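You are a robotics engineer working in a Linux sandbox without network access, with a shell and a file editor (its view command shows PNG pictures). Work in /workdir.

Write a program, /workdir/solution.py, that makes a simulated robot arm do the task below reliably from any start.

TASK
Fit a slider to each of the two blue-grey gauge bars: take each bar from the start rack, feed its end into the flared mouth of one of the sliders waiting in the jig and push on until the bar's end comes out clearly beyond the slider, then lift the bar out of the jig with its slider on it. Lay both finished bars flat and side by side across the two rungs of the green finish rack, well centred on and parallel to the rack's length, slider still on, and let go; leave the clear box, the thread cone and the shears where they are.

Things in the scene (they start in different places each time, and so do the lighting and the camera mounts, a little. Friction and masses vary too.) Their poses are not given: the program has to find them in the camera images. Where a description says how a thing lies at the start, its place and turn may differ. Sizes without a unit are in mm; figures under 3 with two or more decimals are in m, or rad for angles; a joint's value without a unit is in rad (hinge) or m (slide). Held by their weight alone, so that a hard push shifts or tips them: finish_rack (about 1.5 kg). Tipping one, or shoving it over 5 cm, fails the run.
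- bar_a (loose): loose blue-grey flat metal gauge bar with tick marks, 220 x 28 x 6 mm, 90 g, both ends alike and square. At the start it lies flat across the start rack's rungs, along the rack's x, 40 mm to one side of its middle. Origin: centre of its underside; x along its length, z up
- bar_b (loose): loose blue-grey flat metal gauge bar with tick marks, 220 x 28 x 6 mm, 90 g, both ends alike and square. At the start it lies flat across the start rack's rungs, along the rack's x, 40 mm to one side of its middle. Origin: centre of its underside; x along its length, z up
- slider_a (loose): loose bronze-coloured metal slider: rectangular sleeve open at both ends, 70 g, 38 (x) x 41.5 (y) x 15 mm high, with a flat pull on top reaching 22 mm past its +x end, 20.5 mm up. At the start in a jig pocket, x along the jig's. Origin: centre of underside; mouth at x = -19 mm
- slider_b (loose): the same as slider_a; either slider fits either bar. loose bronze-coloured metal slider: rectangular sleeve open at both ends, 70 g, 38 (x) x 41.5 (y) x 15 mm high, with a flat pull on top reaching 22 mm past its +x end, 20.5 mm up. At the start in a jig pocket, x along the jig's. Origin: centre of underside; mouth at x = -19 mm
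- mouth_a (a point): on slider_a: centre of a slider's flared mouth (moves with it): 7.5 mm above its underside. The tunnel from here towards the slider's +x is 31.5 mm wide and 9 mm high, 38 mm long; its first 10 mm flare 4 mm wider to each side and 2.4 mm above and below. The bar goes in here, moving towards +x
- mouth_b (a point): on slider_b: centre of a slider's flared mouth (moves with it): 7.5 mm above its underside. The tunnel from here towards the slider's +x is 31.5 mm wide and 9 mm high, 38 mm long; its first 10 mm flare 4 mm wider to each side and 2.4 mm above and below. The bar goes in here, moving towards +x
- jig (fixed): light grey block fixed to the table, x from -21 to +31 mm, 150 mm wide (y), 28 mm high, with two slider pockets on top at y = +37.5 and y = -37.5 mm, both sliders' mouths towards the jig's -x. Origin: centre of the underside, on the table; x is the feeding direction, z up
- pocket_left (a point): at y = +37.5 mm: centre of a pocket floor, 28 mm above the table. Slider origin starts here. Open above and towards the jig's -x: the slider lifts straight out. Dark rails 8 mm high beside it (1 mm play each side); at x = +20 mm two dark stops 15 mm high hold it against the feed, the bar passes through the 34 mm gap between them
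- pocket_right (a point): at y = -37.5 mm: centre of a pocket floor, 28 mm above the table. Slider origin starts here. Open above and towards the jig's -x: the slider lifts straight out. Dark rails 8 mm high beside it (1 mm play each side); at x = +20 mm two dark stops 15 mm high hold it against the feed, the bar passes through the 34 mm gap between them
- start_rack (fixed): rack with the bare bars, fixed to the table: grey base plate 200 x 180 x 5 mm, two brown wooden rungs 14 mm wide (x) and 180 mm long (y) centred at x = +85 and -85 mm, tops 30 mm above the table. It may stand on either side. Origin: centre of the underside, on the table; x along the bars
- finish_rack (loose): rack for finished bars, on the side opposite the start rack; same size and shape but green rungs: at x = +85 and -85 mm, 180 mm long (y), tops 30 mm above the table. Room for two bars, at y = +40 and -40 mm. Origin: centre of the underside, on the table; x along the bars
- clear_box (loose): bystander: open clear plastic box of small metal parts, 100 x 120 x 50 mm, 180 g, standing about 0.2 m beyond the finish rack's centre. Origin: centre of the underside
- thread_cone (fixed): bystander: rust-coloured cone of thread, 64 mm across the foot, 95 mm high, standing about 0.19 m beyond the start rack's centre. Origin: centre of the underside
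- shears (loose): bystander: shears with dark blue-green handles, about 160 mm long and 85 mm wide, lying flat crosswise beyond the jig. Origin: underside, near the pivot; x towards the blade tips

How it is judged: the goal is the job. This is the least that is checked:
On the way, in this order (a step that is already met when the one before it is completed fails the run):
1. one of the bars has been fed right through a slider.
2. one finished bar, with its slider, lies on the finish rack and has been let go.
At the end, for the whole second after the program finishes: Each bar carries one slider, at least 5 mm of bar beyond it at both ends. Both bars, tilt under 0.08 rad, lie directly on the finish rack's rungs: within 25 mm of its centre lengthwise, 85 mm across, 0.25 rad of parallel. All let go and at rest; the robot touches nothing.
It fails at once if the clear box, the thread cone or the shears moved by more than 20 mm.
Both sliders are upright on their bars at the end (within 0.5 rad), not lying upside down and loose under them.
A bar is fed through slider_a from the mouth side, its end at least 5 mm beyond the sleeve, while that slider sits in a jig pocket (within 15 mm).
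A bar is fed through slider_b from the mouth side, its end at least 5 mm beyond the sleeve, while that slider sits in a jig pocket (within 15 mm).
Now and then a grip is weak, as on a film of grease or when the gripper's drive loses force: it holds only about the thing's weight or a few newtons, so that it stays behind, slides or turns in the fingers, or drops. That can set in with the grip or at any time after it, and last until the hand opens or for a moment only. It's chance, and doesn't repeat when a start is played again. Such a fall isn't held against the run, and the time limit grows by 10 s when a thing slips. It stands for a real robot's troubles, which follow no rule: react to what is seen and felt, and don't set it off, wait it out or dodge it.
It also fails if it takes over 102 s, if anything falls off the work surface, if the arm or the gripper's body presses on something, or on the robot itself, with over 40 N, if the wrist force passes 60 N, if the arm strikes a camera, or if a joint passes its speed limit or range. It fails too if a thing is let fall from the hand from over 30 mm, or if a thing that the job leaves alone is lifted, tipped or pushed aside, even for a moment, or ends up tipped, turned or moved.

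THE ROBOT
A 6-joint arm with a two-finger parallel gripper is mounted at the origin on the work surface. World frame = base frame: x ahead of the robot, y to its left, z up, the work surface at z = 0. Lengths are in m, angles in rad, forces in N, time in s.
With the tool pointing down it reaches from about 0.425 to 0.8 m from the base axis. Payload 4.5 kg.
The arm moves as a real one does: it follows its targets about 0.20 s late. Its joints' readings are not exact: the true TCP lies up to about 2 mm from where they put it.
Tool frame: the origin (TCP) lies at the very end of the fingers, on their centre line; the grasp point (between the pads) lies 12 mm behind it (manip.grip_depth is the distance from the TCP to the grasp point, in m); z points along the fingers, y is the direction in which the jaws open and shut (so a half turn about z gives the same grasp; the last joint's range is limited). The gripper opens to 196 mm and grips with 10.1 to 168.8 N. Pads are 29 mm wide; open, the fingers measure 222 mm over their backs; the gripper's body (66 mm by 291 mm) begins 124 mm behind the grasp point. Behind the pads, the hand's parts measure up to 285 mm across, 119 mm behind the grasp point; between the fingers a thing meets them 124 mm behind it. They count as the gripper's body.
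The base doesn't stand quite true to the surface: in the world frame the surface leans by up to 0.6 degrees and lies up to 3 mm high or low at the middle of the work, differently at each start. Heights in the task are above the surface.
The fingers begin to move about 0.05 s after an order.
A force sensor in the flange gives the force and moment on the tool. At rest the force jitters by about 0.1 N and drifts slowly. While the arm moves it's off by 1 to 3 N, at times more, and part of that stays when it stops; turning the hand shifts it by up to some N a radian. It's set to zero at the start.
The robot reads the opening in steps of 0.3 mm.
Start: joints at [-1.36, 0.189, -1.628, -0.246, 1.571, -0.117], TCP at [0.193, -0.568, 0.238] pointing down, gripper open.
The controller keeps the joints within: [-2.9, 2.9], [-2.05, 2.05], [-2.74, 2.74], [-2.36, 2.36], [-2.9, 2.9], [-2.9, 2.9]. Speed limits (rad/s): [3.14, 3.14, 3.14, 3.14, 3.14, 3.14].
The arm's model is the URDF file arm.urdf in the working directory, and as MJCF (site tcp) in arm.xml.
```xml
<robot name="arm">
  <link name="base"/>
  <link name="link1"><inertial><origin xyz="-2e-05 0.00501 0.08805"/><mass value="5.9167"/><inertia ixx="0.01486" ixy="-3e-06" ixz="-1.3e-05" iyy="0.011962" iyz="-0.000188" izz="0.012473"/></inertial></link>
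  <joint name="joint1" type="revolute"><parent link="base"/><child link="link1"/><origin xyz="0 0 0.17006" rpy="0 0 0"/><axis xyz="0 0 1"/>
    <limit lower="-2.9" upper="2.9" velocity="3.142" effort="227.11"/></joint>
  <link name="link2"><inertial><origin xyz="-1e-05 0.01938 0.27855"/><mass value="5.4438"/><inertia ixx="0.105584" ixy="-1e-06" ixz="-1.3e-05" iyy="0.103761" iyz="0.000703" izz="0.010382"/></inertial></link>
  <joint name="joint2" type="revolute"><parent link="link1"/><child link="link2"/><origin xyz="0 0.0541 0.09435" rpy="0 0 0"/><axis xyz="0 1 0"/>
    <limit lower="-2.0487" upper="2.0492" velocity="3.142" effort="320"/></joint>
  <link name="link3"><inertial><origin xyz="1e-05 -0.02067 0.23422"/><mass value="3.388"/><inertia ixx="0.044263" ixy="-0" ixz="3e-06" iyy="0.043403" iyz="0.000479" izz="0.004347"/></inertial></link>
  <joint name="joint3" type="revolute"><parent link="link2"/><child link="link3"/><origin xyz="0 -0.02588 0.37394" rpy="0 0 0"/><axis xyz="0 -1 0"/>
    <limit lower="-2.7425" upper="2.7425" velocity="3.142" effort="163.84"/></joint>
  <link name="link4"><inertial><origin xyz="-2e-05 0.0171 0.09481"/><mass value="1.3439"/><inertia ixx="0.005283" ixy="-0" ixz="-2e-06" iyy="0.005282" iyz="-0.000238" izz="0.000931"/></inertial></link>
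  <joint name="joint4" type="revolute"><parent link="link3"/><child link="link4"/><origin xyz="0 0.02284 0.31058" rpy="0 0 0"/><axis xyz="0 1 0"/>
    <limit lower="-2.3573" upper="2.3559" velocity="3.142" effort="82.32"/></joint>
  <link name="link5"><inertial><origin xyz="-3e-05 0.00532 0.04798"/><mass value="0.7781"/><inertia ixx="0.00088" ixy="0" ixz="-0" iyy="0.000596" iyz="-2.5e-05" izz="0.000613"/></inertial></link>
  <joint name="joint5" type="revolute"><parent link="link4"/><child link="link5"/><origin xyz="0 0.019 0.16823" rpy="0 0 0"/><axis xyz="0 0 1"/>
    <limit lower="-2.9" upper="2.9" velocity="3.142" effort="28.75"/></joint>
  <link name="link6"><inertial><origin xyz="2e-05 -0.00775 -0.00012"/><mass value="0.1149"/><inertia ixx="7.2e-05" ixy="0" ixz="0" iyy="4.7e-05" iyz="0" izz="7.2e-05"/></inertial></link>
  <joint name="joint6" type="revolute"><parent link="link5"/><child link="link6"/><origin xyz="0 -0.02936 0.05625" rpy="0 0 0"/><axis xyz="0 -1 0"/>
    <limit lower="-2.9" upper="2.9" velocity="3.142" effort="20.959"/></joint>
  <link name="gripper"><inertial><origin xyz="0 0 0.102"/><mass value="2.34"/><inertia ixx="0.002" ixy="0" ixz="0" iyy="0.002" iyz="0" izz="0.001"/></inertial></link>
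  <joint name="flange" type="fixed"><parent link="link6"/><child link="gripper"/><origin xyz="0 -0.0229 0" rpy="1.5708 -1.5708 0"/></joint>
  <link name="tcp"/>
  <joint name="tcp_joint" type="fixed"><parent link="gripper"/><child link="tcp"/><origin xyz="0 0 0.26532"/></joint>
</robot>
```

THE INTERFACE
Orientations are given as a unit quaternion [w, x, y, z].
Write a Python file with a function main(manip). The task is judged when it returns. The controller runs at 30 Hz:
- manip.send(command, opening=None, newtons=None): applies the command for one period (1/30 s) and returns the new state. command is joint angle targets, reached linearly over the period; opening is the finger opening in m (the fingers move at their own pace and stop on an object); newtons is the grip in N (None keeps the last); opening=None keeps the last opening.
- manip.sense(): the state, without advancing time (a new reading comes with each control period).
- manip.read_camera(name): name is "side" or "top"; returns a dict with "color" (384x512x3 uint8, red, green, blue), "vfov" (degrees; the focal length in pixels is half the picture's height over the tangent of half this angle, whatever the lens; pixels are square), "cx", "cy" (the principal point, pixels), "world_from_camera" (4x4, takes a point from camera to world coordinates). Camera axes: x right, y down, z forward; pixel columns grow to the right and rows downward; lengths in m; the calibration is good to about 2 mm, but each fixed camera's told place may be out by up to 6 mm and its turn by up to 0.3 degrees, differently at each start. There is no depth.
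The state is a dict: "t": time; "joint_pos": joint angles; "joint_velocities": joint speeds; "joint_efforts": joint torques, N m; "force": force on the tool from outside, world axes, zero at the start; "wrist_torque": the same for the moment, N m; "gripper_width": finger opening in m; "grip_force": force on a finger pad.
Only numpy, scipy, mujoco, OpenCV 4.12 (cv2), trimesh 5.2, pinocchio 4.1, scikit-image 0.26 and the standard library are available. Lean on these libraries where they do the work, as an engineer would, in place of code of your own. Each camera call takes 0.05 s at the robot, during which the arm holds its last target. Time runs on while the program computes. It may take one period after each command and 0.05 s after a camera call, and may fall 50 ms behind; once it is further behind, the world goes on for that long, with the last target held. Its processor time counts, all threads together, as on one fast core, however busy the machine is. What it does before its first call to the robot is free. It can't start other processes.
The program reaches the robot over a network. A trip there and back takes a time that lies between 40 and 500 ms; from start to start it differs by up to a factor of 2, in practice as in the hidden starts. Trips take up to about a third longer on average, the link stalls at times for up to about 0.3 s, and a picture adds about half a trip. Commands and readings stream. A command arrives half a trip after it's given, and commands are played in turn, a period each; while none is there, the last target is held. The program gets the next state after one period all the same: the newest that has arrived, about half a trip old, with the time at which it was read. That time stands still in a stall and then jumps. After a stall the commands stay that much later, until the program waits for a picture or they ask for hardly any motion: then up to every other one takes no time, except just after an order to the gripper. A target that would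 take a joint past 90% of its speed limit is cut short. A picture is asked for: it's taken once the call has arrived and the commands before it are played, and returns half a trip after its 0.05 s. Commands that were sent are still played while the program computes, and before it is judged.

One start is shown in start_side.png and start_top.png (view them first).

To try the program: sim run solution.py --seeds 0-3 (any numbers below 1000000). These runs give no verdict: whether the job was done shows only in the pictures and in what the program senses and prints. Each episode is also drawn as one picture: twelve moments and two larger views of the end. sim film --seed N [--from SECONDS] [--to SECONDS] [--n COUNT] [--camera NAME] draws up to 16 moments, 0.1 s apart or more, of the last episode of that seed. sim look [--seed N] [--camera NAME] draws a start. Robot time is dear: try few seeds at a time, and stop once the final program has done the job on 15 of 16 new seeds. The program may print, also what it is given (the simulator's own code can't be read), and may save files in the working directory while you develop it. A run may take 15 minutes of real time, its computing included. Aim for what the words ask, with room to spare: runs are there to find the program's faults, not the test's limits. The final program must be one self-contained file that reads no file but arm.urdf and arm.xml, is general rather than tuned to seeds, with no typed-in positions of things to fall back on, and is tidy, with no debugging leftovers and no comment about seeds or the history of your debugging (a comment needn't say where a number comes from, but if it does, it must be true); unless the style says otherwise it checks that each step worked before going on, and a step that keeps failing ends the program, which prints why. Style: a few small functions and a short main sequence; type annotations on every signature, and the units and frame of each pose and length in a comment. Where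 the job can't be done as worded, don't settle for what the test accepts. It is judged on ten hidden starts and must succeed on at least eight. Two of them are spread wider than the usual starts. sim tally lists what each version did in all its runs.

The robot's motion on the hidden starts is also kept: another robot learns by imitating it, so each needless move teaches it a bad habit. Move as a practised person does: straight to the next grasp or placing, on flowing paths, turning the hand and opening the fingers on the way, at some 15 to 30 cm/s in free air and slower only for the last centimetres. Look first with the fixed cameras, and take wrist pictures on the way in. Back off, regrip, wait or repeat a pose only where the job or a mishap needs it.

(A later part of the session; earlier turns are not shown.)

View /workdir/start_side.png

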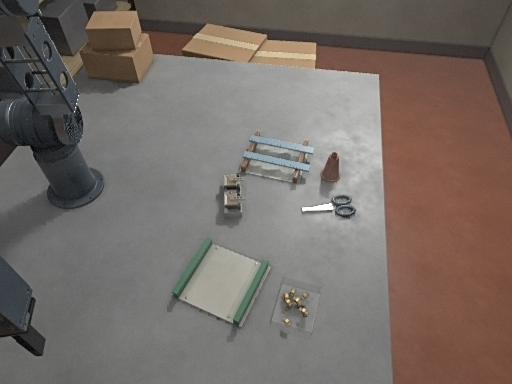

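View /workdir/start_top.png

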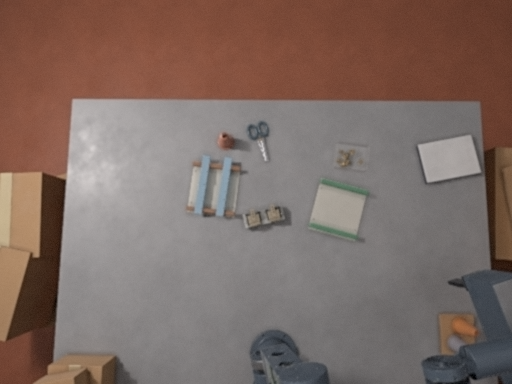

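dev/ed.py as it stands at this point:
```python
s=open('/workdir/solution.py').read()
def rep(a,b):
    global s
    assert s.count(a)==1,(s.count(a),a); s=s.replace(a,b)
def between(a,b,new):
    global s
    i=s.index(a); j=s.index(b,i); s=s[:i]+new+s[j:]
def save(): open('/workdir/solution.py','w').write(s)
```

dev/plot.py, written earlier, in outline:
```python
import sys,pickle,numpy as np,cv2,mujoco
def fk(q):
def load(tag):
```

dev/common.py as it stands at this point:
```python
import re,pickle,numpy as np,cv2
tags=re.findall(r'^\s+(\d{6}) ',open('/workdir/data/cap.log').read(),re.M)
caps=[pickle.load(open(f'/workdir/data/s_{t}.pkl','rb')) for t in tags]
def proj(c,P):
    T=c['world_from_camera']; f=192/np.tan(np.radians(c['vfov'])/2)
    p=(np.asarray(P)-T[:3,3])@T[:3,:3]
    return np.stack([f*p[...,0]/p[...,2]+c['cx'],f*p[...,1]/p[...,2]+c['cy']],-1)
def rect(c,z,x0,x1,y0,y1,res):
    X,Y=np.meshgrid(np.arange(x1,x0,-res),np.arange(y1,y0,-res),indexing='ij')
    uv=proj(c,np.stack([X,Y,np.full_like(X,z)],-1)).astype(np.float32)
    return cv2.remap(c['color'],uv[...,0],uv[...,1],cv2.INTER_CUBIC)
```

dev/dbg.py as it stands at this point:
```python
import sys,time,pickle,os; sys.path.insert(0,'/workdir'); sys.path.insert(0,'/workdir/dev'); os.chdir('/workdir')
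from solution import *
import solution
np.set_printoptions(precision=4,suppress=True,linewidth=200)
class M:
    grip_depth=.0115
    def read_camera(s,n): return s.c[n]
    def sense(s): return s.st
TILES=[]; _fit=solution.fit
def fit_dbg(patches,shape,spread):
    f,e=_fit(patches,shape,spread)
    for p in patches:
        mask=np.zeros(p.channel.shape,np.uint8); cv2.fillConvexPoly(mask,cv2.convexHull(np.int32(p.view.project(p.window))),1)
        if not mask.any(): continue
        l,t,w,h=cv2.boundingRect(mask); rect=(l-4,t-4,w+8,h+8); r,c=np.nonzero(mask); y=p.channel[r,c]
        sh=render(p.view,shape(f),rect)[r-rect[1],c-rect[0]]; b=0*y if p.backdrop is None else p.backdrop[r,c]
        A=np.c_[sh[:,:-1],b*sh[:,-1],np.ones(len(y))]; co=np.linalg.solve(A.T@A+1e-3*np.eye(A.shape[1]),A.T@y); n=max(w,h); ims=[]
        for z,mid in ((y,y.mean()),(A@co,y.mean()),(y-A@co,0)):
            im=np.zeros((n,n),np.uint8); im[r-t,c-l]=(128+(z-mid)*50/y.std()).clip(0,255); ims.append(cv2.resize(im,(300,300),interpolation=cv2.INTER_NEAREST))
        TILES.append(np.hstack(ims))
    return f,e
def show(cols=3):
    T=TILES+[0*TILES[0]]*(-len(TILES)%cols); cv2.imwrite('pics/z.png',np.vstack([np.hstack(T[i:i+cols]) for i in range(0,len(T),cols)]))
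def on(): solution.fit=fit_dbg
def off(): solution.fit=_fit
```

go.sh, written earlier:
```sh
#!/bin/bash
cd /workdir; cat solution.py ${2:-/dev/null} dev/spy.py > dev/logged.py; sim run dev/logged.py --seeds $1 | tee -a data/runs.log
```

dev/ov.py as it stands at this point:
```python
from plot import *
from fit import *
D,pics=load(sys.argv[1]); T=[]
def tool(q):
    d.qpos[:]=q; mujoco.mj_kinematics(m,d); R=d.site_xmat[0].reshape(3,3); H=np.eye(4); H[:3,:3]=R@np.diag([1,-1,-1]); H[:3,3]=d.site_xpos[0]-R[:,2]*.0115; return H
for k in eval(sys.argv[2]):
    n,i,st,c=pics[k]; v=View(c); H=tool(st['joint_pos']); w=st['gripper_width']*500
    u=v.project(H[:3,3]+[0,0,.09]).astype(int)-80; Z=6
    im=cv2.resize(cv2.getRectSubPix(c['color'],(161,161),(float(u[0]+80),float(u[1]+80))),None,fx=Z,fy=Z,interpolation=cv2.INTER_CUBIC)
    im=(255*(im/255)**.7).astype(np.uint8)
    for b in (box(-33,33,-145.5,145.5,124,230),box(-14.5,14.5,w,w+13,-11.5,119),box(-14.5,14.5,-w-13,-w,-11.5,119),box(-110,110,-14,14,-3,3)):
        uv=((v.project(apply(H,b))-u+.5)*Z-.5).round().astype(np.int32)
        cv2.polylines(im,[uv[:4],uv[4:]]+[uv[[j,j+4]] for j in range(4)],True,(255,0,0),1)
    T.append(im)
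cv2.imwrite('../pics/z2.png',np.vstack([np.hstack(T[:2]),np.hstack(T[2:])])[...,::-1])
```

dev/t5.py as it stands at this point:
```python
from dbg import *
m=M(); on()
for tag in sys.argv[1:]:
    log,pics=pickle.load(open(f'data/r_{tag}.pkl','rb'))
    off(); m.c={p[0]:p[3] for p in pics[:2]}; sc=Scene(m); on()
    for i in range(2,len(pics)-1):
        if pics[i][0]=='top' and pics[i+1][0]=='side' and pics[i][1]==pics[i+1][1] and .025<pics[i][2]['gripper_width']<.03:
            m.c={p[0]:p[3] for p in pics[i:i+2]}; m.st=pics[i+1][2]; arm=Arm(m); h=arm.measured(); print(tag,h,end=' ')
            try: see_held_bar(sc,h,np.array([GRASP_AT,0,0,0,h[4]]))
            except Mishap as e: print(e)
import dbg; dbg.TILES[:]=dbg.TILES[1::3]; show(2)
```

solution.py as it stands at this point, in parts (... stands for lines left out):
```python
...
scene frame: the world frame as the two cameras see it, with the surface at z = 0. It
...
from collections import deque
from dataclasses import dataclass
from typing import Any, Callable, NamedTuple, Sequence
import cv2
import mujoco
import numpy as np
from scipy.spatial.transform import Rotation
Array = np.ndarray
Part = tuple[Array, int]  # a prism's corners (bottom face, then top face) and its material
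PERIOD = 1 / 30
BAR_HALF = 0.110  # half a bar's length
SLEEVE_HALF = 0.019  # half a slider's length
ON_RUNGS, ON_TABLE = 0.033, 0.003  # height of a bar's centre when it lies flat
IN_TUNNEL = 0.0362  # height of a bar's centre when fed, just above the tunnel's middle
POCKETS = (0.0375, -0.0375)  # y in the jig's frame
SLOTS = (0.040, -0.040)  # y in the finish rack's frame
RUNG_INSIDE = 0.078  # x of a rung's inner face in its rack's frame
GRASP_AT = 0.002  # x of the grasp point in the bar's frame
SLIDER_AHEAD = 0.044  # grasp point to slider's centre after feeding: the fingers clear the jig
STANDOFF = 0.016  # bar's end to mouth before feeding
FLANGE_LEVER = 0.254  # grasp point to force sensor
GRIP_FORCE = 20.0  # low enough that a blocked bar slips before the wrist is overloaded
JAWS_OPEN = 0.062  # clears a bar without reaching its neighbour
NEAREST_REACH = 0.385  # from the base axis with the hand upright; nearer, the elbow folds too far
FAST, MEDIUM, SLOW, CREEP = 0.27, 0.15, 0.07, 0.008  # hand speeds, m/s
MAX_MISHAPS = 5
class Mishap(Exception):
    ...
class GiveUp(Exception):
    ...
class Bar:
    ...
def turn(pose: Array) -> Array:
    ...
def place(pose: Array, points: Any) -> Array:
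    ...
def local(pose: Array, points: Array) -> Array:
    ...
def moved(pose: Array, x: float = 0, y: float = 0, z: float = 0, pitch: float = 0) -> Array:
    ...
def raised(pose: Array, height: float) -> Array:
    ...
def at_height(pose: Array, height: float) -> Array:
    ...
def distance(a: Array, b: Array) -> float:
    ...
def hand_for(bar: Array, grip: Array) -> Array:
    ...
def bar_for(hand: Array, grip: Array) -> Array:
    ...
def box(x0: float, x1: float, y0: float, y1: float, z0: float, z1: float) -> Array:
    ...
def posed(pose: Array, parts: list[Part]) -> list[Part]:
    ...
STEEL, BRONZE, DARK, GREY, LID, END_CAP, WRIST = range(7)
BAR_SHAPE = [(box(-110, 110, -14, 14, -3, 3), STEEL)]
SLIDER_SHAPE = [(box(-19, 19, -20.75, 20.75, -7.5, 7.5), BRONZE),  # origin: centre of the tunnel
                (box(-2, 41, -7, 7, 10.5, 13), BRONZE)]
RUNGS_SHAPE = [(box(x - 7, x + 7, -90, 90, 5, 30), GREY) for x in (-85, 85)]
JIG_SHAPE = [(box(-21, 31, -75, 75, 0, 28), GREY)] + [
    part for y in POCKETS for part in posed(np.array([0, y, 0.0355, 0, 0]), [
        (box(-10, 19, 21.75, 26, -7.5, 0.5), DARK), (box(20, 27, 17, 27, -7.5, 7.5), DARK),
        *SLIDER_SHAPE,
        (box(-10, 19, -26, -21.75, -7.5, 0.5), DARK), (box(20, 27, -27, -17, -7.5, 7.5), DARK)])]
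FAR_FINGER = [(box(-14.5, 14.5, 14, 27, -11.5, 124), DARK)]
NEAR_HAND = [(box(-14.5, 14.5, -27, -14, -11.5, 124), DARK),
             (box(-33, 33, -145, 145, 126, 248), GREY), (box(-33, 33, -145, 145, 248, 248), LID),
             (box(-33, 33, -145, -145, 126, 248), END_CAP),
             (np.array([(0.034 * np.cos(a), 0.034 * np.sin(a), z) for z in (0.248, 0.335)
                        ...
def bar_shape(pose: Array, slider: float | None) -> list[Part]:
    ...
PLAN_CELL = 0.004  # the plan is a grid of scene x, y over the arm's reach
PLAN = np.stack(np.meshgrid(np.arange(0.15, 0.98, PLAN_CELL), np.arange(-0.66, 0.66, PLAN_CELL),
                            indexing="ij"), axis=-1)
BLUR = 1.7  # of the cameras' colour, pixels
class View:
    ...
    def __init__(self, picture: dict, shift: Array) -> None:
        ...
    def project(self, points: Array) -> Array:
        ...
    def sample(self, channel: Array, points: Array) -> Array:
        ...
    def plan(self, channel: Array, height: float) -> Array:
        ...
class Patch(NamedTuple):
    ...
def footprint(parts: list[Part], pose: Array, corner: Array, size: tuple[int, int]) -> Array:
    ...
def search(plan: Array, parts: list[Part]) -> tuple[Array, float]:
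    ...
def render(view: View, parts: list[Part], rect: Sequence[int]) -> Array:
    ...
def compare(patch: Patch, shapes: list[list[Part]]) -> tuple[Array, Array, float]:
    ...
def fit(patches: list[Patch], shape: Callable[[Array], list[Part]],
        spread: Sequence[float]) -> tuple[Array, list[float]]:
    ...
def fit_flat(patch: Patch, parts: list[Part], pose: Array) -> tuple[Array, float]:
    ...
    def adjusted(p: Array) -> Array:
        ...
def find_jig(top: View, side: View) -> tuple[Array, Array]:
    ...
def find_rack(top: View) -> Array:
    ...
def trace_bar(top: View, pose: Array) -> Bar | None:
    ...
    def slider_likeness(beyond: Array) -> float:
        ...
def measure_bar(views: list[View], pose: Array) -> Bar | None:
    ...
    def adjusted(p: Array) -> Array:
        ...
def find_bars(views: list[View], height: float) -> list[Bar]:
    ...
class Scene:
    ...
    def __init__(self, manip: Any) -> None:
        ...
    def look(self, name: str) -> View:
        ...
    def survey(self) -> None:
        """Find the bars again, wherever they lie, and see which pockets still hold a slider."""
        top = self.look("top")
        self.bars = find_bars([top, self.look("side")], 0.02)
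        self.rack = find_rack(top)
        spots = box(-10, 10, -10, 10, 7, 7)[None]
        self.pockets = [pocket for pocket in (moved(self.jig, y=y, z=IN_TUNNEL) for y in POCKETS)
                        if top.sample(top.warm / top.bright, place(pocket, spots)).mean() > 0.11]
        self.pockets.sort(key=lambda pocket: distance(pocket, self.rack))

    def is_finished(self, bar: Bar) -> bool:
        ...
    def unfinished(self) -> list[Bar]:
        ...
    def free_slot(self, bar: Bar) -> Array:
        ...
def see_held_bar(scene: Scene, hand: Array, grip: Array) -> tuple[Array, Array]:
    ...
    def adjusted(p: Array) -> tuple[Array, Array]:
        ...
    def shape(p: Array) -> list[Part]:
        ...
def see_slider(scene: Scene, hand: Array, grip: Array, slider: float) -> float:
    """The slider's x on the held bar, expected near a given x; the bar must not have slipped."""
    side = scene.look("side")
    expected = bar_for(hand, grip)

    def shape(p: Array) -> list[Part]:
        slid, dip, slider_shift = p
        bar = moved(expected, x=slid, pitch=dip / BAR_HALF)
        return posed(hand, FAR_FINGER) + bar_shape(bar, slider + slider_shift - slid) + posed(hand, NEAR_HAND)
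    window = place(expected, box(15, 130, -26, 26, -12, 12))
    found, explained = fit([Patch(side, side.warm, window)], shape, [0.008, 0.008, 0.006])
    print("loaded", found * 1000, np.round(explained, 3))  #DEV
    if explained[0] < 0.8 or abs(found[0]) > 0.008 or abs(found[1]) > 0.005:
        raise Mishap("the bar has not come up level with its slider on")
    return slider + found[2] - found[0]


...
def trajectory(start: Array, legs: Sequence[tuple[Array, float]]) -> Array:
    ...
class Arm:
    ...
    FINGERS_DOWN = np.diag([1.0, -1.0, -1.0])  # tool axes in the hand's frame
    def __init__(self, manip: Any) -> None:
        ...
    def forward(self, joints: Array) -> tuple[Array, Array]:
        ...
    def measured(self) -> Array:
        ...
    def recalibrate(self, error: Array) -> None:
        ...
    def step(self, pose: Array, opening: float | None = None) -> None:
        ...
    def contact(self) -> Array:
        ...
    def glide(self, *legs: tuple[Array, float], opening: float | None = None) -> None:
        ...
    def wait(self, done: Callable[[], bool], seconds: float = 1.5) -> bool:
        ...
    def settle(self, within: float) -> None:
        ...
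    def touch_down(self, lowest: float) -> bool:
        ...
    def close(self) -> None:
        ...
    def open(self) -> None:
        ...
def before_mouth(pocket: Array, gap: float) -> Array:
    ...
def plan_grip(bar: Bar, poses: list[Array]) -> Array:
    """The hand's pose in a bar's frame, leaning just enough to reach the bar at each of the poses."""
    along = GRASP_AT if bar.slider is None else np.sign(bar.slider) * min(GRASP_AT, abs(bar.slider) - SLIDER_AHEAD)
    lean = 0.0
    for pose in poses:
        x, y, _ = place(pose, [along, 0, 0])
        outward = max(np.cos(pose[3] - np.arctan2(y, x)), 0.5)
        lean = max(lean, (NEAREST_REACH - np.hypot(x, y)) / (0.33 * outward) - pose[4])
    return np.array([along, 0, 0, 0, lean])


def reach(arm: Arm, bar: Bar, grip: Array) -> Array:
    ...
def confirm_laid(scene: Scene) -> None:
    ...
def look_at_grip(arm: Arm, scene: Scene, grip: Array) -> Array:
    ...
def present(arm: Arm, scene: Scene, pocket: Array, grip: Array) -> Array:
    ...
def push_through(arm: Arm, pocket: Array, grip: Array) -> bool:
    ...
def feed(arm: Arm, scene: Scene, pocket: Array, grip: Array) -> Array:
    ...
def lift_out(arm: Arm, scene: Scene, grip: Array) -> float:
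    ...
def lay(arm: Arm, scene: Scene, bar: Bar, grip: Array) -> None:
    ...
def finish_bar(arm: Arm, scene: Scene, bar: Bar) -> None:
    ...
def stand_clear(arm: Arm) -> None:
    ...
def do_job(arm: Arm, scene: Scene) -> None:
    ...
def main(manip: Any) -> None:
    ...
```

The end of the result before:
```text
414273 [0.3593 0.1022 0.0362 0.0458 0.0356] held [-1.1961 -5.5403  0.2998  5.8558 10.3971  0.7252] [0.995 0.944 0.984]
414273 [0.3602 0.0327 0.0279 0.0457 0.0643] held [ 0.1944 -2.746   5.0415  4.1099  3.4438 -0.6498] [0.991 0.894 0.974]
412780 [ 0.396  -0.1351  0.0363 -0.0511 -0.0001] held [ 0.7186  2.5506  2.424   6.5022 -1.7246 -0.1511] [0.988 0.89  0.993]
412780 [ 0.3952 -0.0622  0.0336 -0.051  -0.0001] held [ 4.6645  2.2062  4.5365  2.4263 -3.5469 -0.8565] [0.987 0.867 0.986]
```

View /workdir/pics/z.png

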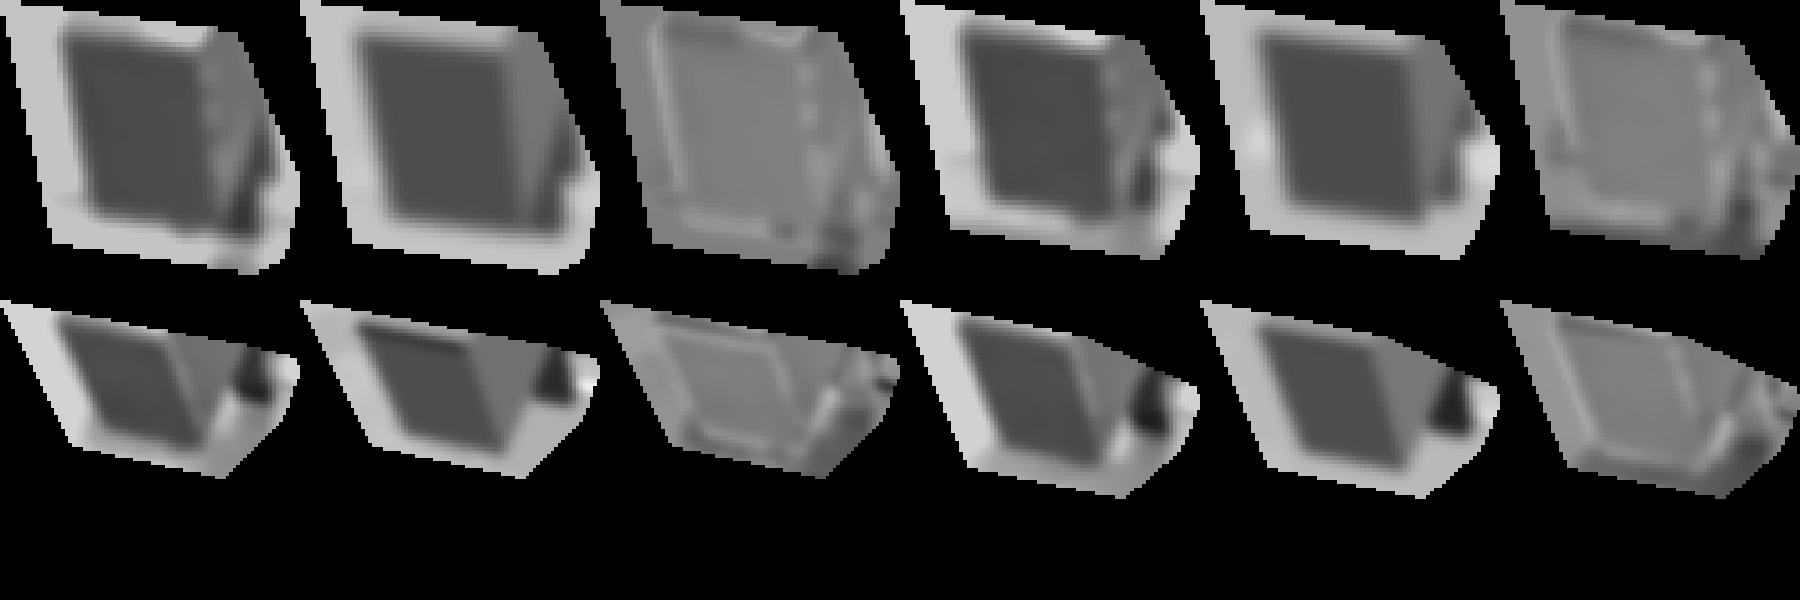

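```bash
cd /workdir/dev; python - <<'E'
from ed import *
rep("return np.array([along, 0, 0, 0, lean])","return np.array([along, 0, -0.002, 0, lean])  # a little deep: the surface may lie low")
save()
E
cd ..; dev/go.sh 0,1,4,5 || dev/go.sh 4-7
```

```text
seed 0: ran (57.93 s, 0.88 s of it while the program computed)
  peaks (forces smoothed over 0.04 s; joint_speed as a share of its limit): {'wrist_N': 14.76, 'joint_speed': 0.45}
  printed:
    held [ 2.3706  3.4713  1.0382 -3.0981  0.2949 -0.2076] [0.99  0.928 0.994]
    give [0. 0. 0.]
    loaded [0.7969 1.4931 0.    ] [0.975]
    touch -1.818990665893791
    laid (array([-0.001 , -0.0399,  0.033 ]), np.float64(0.04400000000000001))
    held [ 2.5324  1.3685 -0.4328 -3.3746  2.6815  0.4148] [0.986 0.944 0.992]
    give [0. 0. 0.]
    loaded [0.7714 5.2065 0.2134] [0.966]
    27.8 s: the bar has not come up level with its slider on
    survey [(array([ 0.4911,  0.1118,  0.0273,  0.5326, -0.2104]), array([0.0468, 0.2736, 0.0273]), np.float64(0.04100000000000001)), (array([ 0.4851, -0.2059,  0.033 ,  0.1323,  0.    ]), array([-0.0006, -0.0405,  0.033 ]), np.float64(0.04600000000000001))] 1
    laid (array([-0.0029, -0.0398,  0.033 ]), np.float64(0.04600000000000001))
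    give [ 0.  -0.5  0. ]
    loaded [ 1.5644  7.2102 -0.0552] [0.969]
    40.3 s: the bar has not come up level with its slider on
    survey [(array([ 0.4936,  0.1129,  0.0309,  0.5596, -0.2195]), array([0.0493, 0.2745, 0.0309]), np.float64(0.038000000000000006)), (array([ 0.4848, -0.2059,  0.033 ,  0.1319,  0.    ]), array([-0.0008, -0.0404,  0.033 ]), np.float64(0.047000000000000014))] 1
    laid (array([-0.003 , -0.0396,  0.033 ]), np.float64(0.04600000000000001))
    give [0.  0.9 1.6]
    loaded [ 0.2212  1.1625 -0.8119] [0.95]
    touch 1.1438659991689013
    Stopped: the finish rack is not to be seen.
    log 421584
seed 1: ran (34.63 s, 0.38 s of it while the program computed)
  peaks (forces smoothed over 0.04 s; joint_speed as a share of its limit): {'wrist_N': 10.62, 'joint_speed': 0.2}
  printed:
    held [-1.763   2.7854  0.9485 -0.0913  6.223   0.6578] [0.993 0.86  0.983]
    give [0. 0. 0.]
    loaded [-1.1949  0.934  -0.0317] [0.969]
    touch 0.9150430748550709
    laid (array([-0.0015,  0.0401,  0.033 ]), np.float64(0.048000000000000015))
    held [ 0.3334  0.9133  0.3869 -0.6905  6.9824  0.5785] [0.988 0.863 0.985]
    give [0. 0. 0.]
    loaded [-1.9495  0.7821  0.3799] [0.986]
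    touch 0.2380535370132414
    Stopped: the finish rack is not to be seen.
    log 415510
seed 4: ran (35.01 s, 0.43 s of it while the program computed)
  peaks (forces smoothed over 0.04 s; joint_speed as a share of its limit): {'wrist_N': 10.68, 'joint_speed': 0.23}
  printed:
    held [-4.2866  0.7532 -0.7552  0.6501  0.814   0.6657] [0.99  0.903 0.994]
    give [0. 0. 0.]
    loaded [ 0.6722 -0.0101  1.8188] [0.958]
    touch 0.9246836491381694
    laid (array([ 0.0011, -0.0394,  0.033 ]), np.float64(0.04600000000000001))
    held [-2.6536 -1.1174 -0.1305  2.3753  1.0968  0.449 ] [0.992 0.888 0.988]
    give [0. 0. 0.]
    loaded [1.087  1.4413 0.466 ] [0.964]
    touch 1.392740446587413
    survey [(array([ 0.4981, -0.3006,  0.033 , -0.1994,  0.    ]), array([-0.0004,  0.0416,  0.033 ]), np.float64(0.05099999999999999)), (array([ 0.4826, -0.3797,  0.033 , -0.1992,  0.    ]), array([ 0.0003, -0.0391,  0.033 ]), np.float64(0.049000000000000016))] 0
    Both bars lie on the finish rack with their sliders on.
    log 413203
seed 5: ran (31.97 s, 0.53 s of it while the program computed)
  peaks (forces smoothed over 0.04 s; joint_speed as a share of its limit): {'wrist_N': 11.24, 'joint_speed': 0.26}
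  printed:
    held [-0.7867  0.1517 -0.7682 -1.4083  5.8885  0.8807] [0.996 0.874 0.99 ]
    give [0. 0. 0.]
    loaded [ 0.2733  0.8208 -0.0913] [0.952]
    touch 4.4194276520147655
    laid (array([0.0024, 0.0411, 0.033 ]), np.float64(0.04400000000000001))
    held [ 2.1     1.1838 -2.5993 -2.6263  7.0974  1.2618] [0.996 0.886 0.992]
    give [0. 0. 0.]
    loaded [0.1869 0.2722 0.9676] [0.956]
    touch 2.505090793722853
    survey [(array([ 0.5689,  0.2978,  0.033 , -0.2747,  0.    ]), array([0.0015, 0.0406, 0.033 ]), np.float64(0.04600000000000001)), (array([ 0.5471,  0.2211,  0.033 , -0.278 ,  0.    ]), array([ 0.0019, -0.0392,  0.033 ]), np.float64(0.04500000000000001))] 0
    Both bars lie on the finish rack with their sliders on.
    log 414050
seed 0 drawn, picture: /workdir/pics/film_20_0.png
seed 1 drawn, picture: /workdir/pics/film_20_1.png
seed 4 drawn, picture: /workdir/pics/film_20_4.png
seed 5 drawn, picture: /workdir/pics/film_20_5.png
4 run
```

```bash
cd /workdir/dev; python plot.py 421584 18 54; python - <<'E'
from plot import *
from common import proj
D,pics=load('421584'); T=[]
for n,i,st,c in pics[2:]:
    if n=='side':
        u,v=proj(c,[.53,.11,.035]).astype(int); T.append(cv2.resize(cv2.getRectSubPix(c['color'],(90,90),(float(u),float(v))),None,fx=5,fy=5,interpolation=cv2.INTER_CUBIC)); cv2.putText(T[-1],str(st['t']),(5,20),0,.7,(255,255,0))
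T=T[:8]
cv2.imwrite('../pics/z2.png',np.vstack([np.hstack(T[:4]),np.hstack(T[4:])])[...,::-1])
E
```

View /workdir/pics/z.png

View /workdir/pics/z2.png

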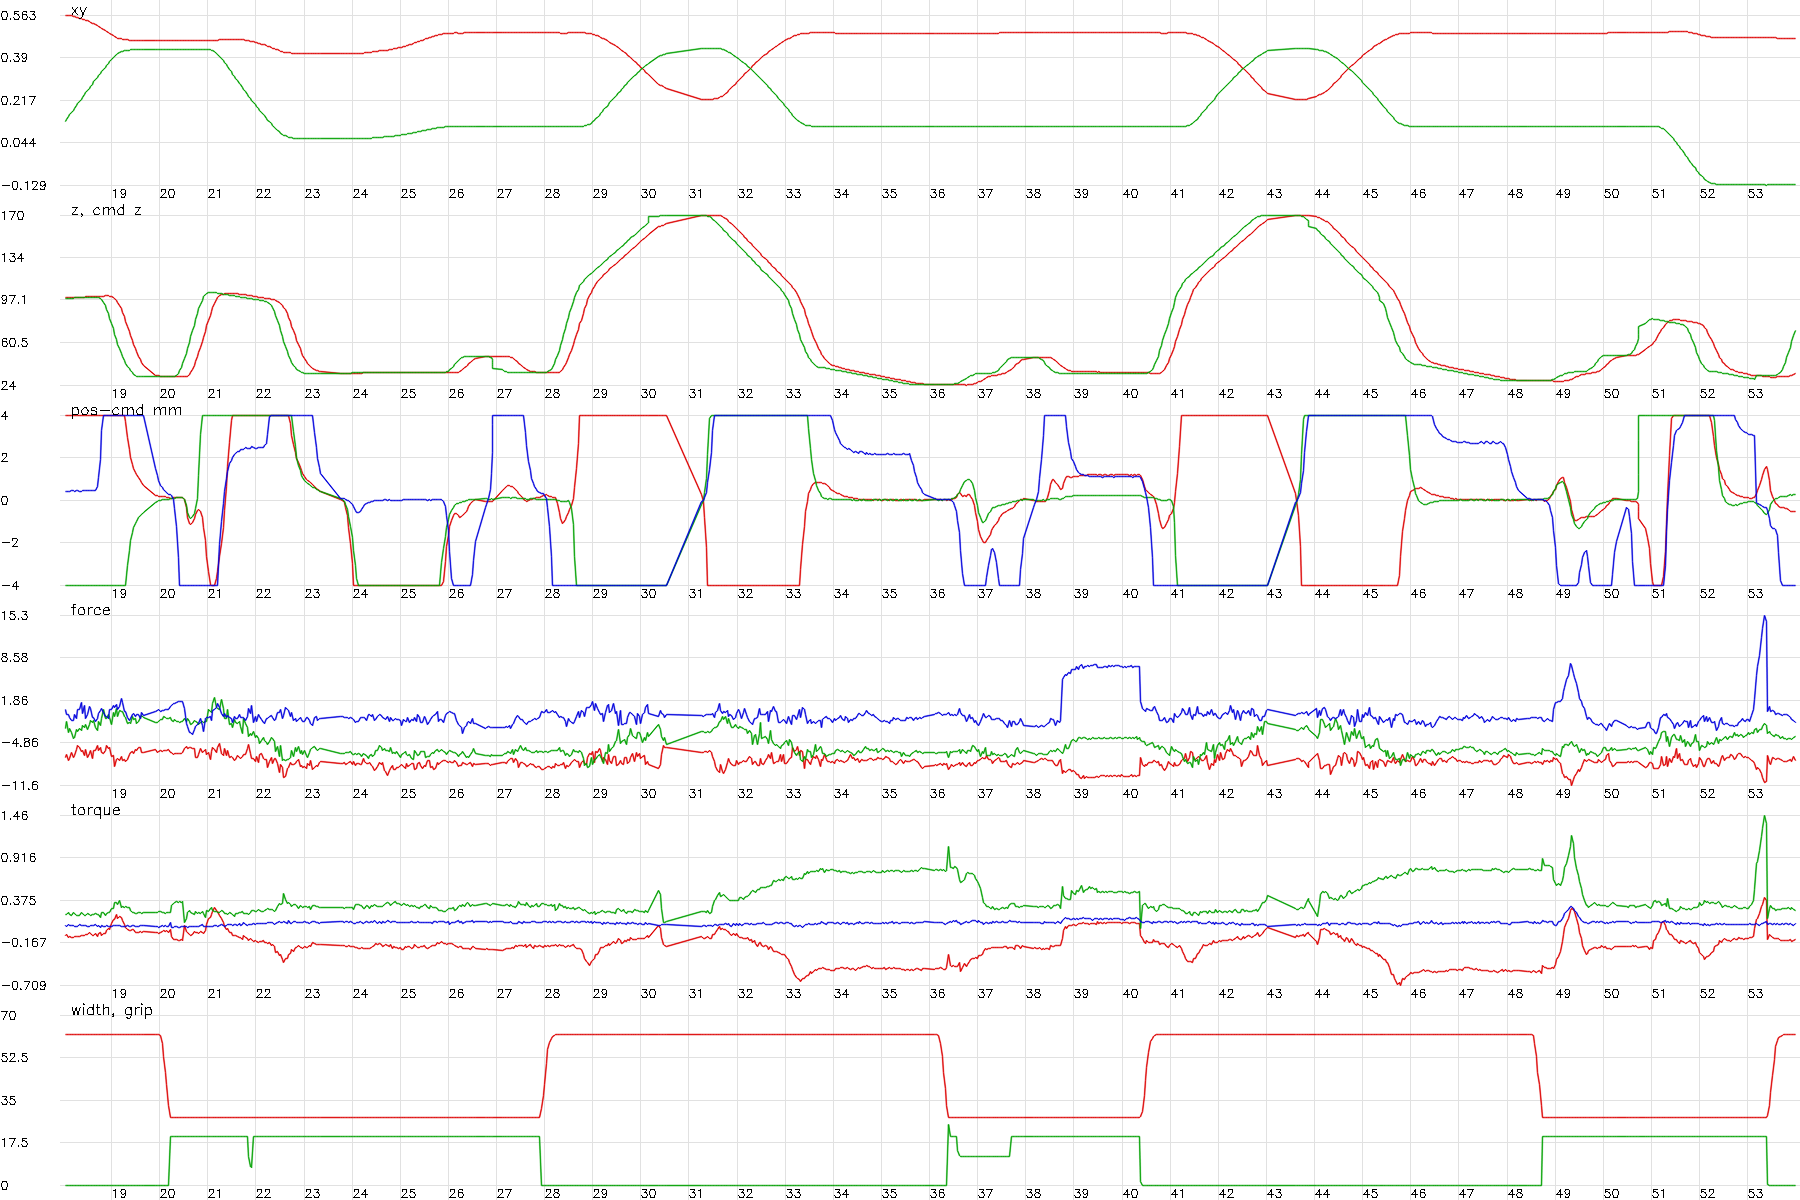

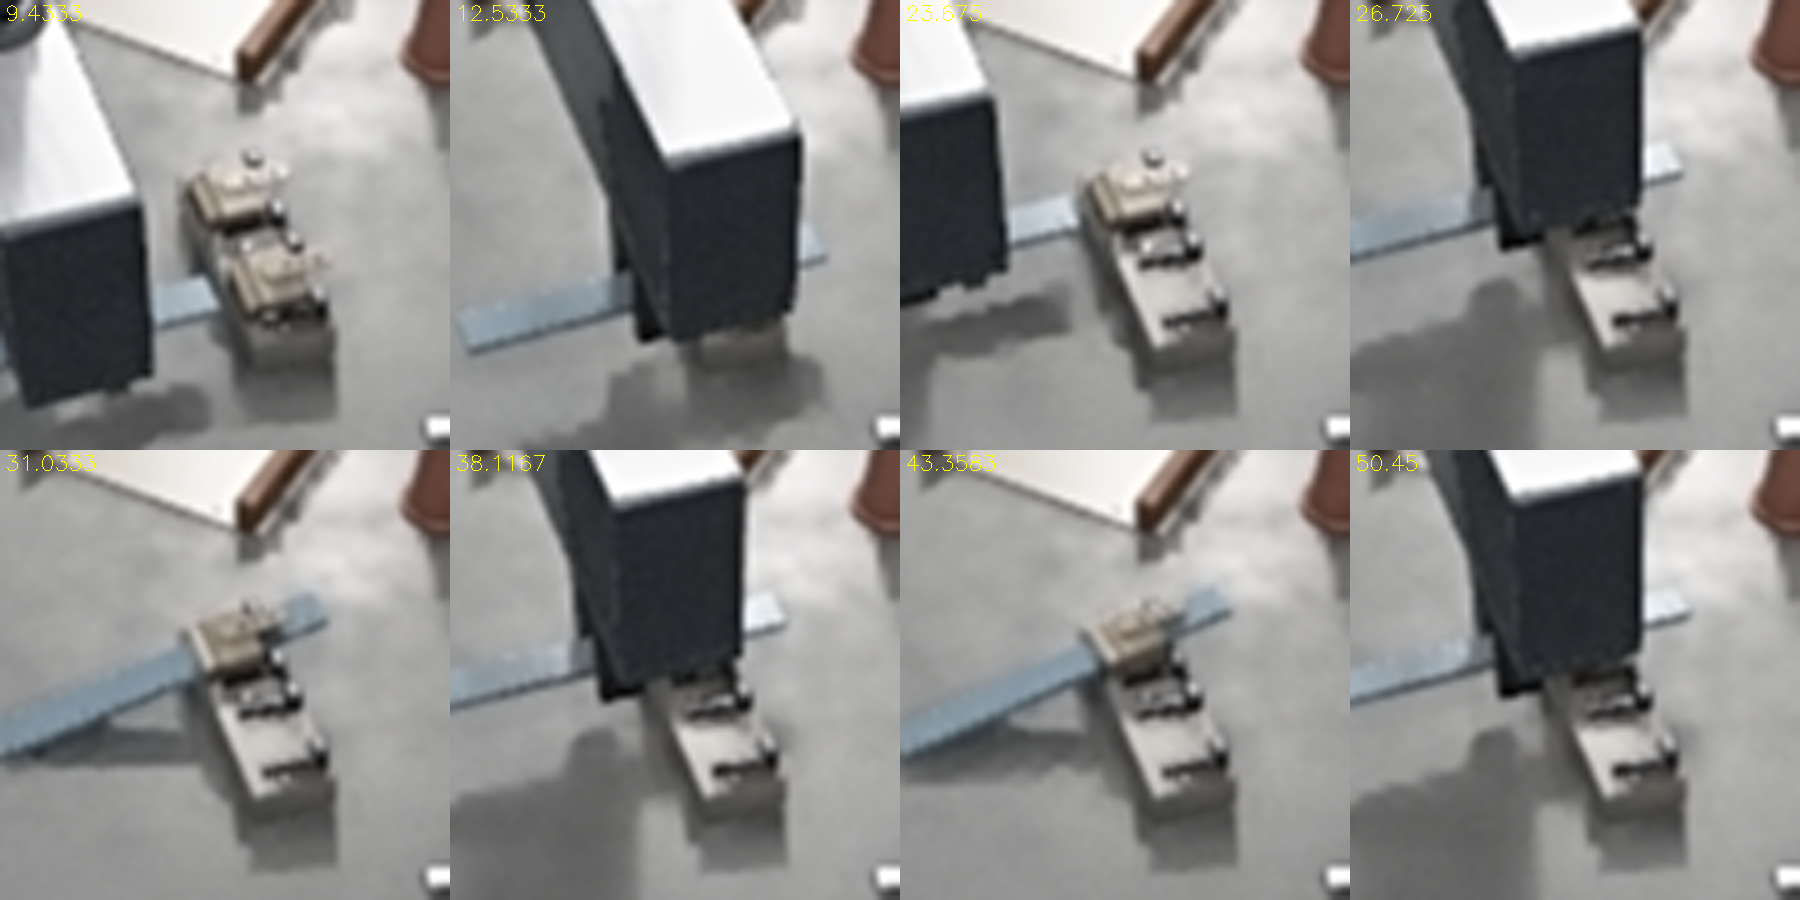

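```bash
cd /workdir/dev; python - <<'E'
from ed import *
rep("window = place(expected, box(15, 130, -26, 26, -12, 12))","window = place(expected, box(-130, 130, -26, 26, -12, 12))")
rep("abs(found[0]) > 0.008 or abs(found[1]) > 0.005:","abs(found[0]) > 0.012 or abs(found[1]) > 0.007:")
rep("        self.rack = find_rack(top)\n","")
save()
E
cat > dips.py <<'E'
from plot import *
import glob,os
for f in sorted(glob.glob('/workdir/data/r_*.pkl'),key=os.path.getmtime)[-int(sys.argv[1]):]:
    D,_=load(f[-10:-4]); cmd=None; held=[]
    for l in D['log']:
        if l[1] is not None: cmd=l[1]
        held.append(cmd==0)
    k=np.array(held)&(D['gripper_width']<.0285)&(D['grip_force']<18)
    runs=np.flatnonzero(np.diff(np.r_[0,k,0])).reshape(-1,2)
    print(f[-10:-4],[(float(D['t'][a].round(2)),int(b-a),float(D['grip_force'][a:b].min().round(1)),float(D['gripper_width'][a:b].min().round(4))) for a,b in runs])
E
python dips.py 20; cd ..; cat > dev/t6.py <<'E'
from dbg import *
import dbg
m=M()
for tag in sys.argv[1:]:
    log,pics=pickle.load(open(f'data/r_{tag}.pkl','rb'))
    off(); m.c={p[0]:p[3] for p in pics[:2]}; sc=Scene(m)
    for i in range(2,len(pics)):
        if pics[i][0]!='side' or not .025<pics[i][2]['gripper_width']<.03: continue
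        m.c={p[0]:p[3] for p in pics[i-1:i+1]}; m.st=pics[i][2]; arm=Arm(m); h=arm.measured(); print(tag,m.st['t'],end=' ')
        try:
            if pics[i-1][1]==pics[i][1]: off(); e,g=see_held_bar(sc,h,np.array([GRASP_AT,0,0,0,h[4]]))
            else: on(); arm.recalibrate(e); see_slider(sc,arm.measured(),g,g[0]+SLIDER_AHEAD)
        except Mishap as x: print(x)
show(2)
E
python dev/t6.py 421584 415510 414050 414273 413203 | grep -v held
```

View /workdir/pics/z.png

```text
414273 []
412780 []
413203 []
414050 []
415510 []
421584 [(21.85, 3, 7.0, 0.0278), (36.58, 33, 11.7, 0.0278)]
421584 12.5333 loaded [-1.3583  1.962   0.    ] [0.974]
421584 26.725 loaded [-3.5743  0.7661  5.502 ] [0.932]
421584 38.1167 loaded [-1.5471  2.8586  5.7968] [0.94]
421584 50.45 loaded [1.3464 2.0731 1.1318] [0.913]
415510 10.625 loaded [-0.0893  1.8074 -1.2622] [0.974]
415510 26.4083 loaded [-0.9777  1.2202 -0.3335] [0.982]
414050 10.4333 loaded [ 1.0869  0.0615 -0.2312] [0.966]
414050 24.25 loaded [ 0.8258 -0.4712  0.5497] [0.962]
414273 11.05 loaded [-0.115  -0.0342 -0.007 ] [0.928]
414273 26.6333 loaded [-0.0108 -0.2938 -0.8425] [0.971]
413203 12.9833 loaded [-0.3604  0.8429  2.2519] [0.969]
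413203 27.7917 loaded [-0.191   1.9175  1.3318] [0.973]
```

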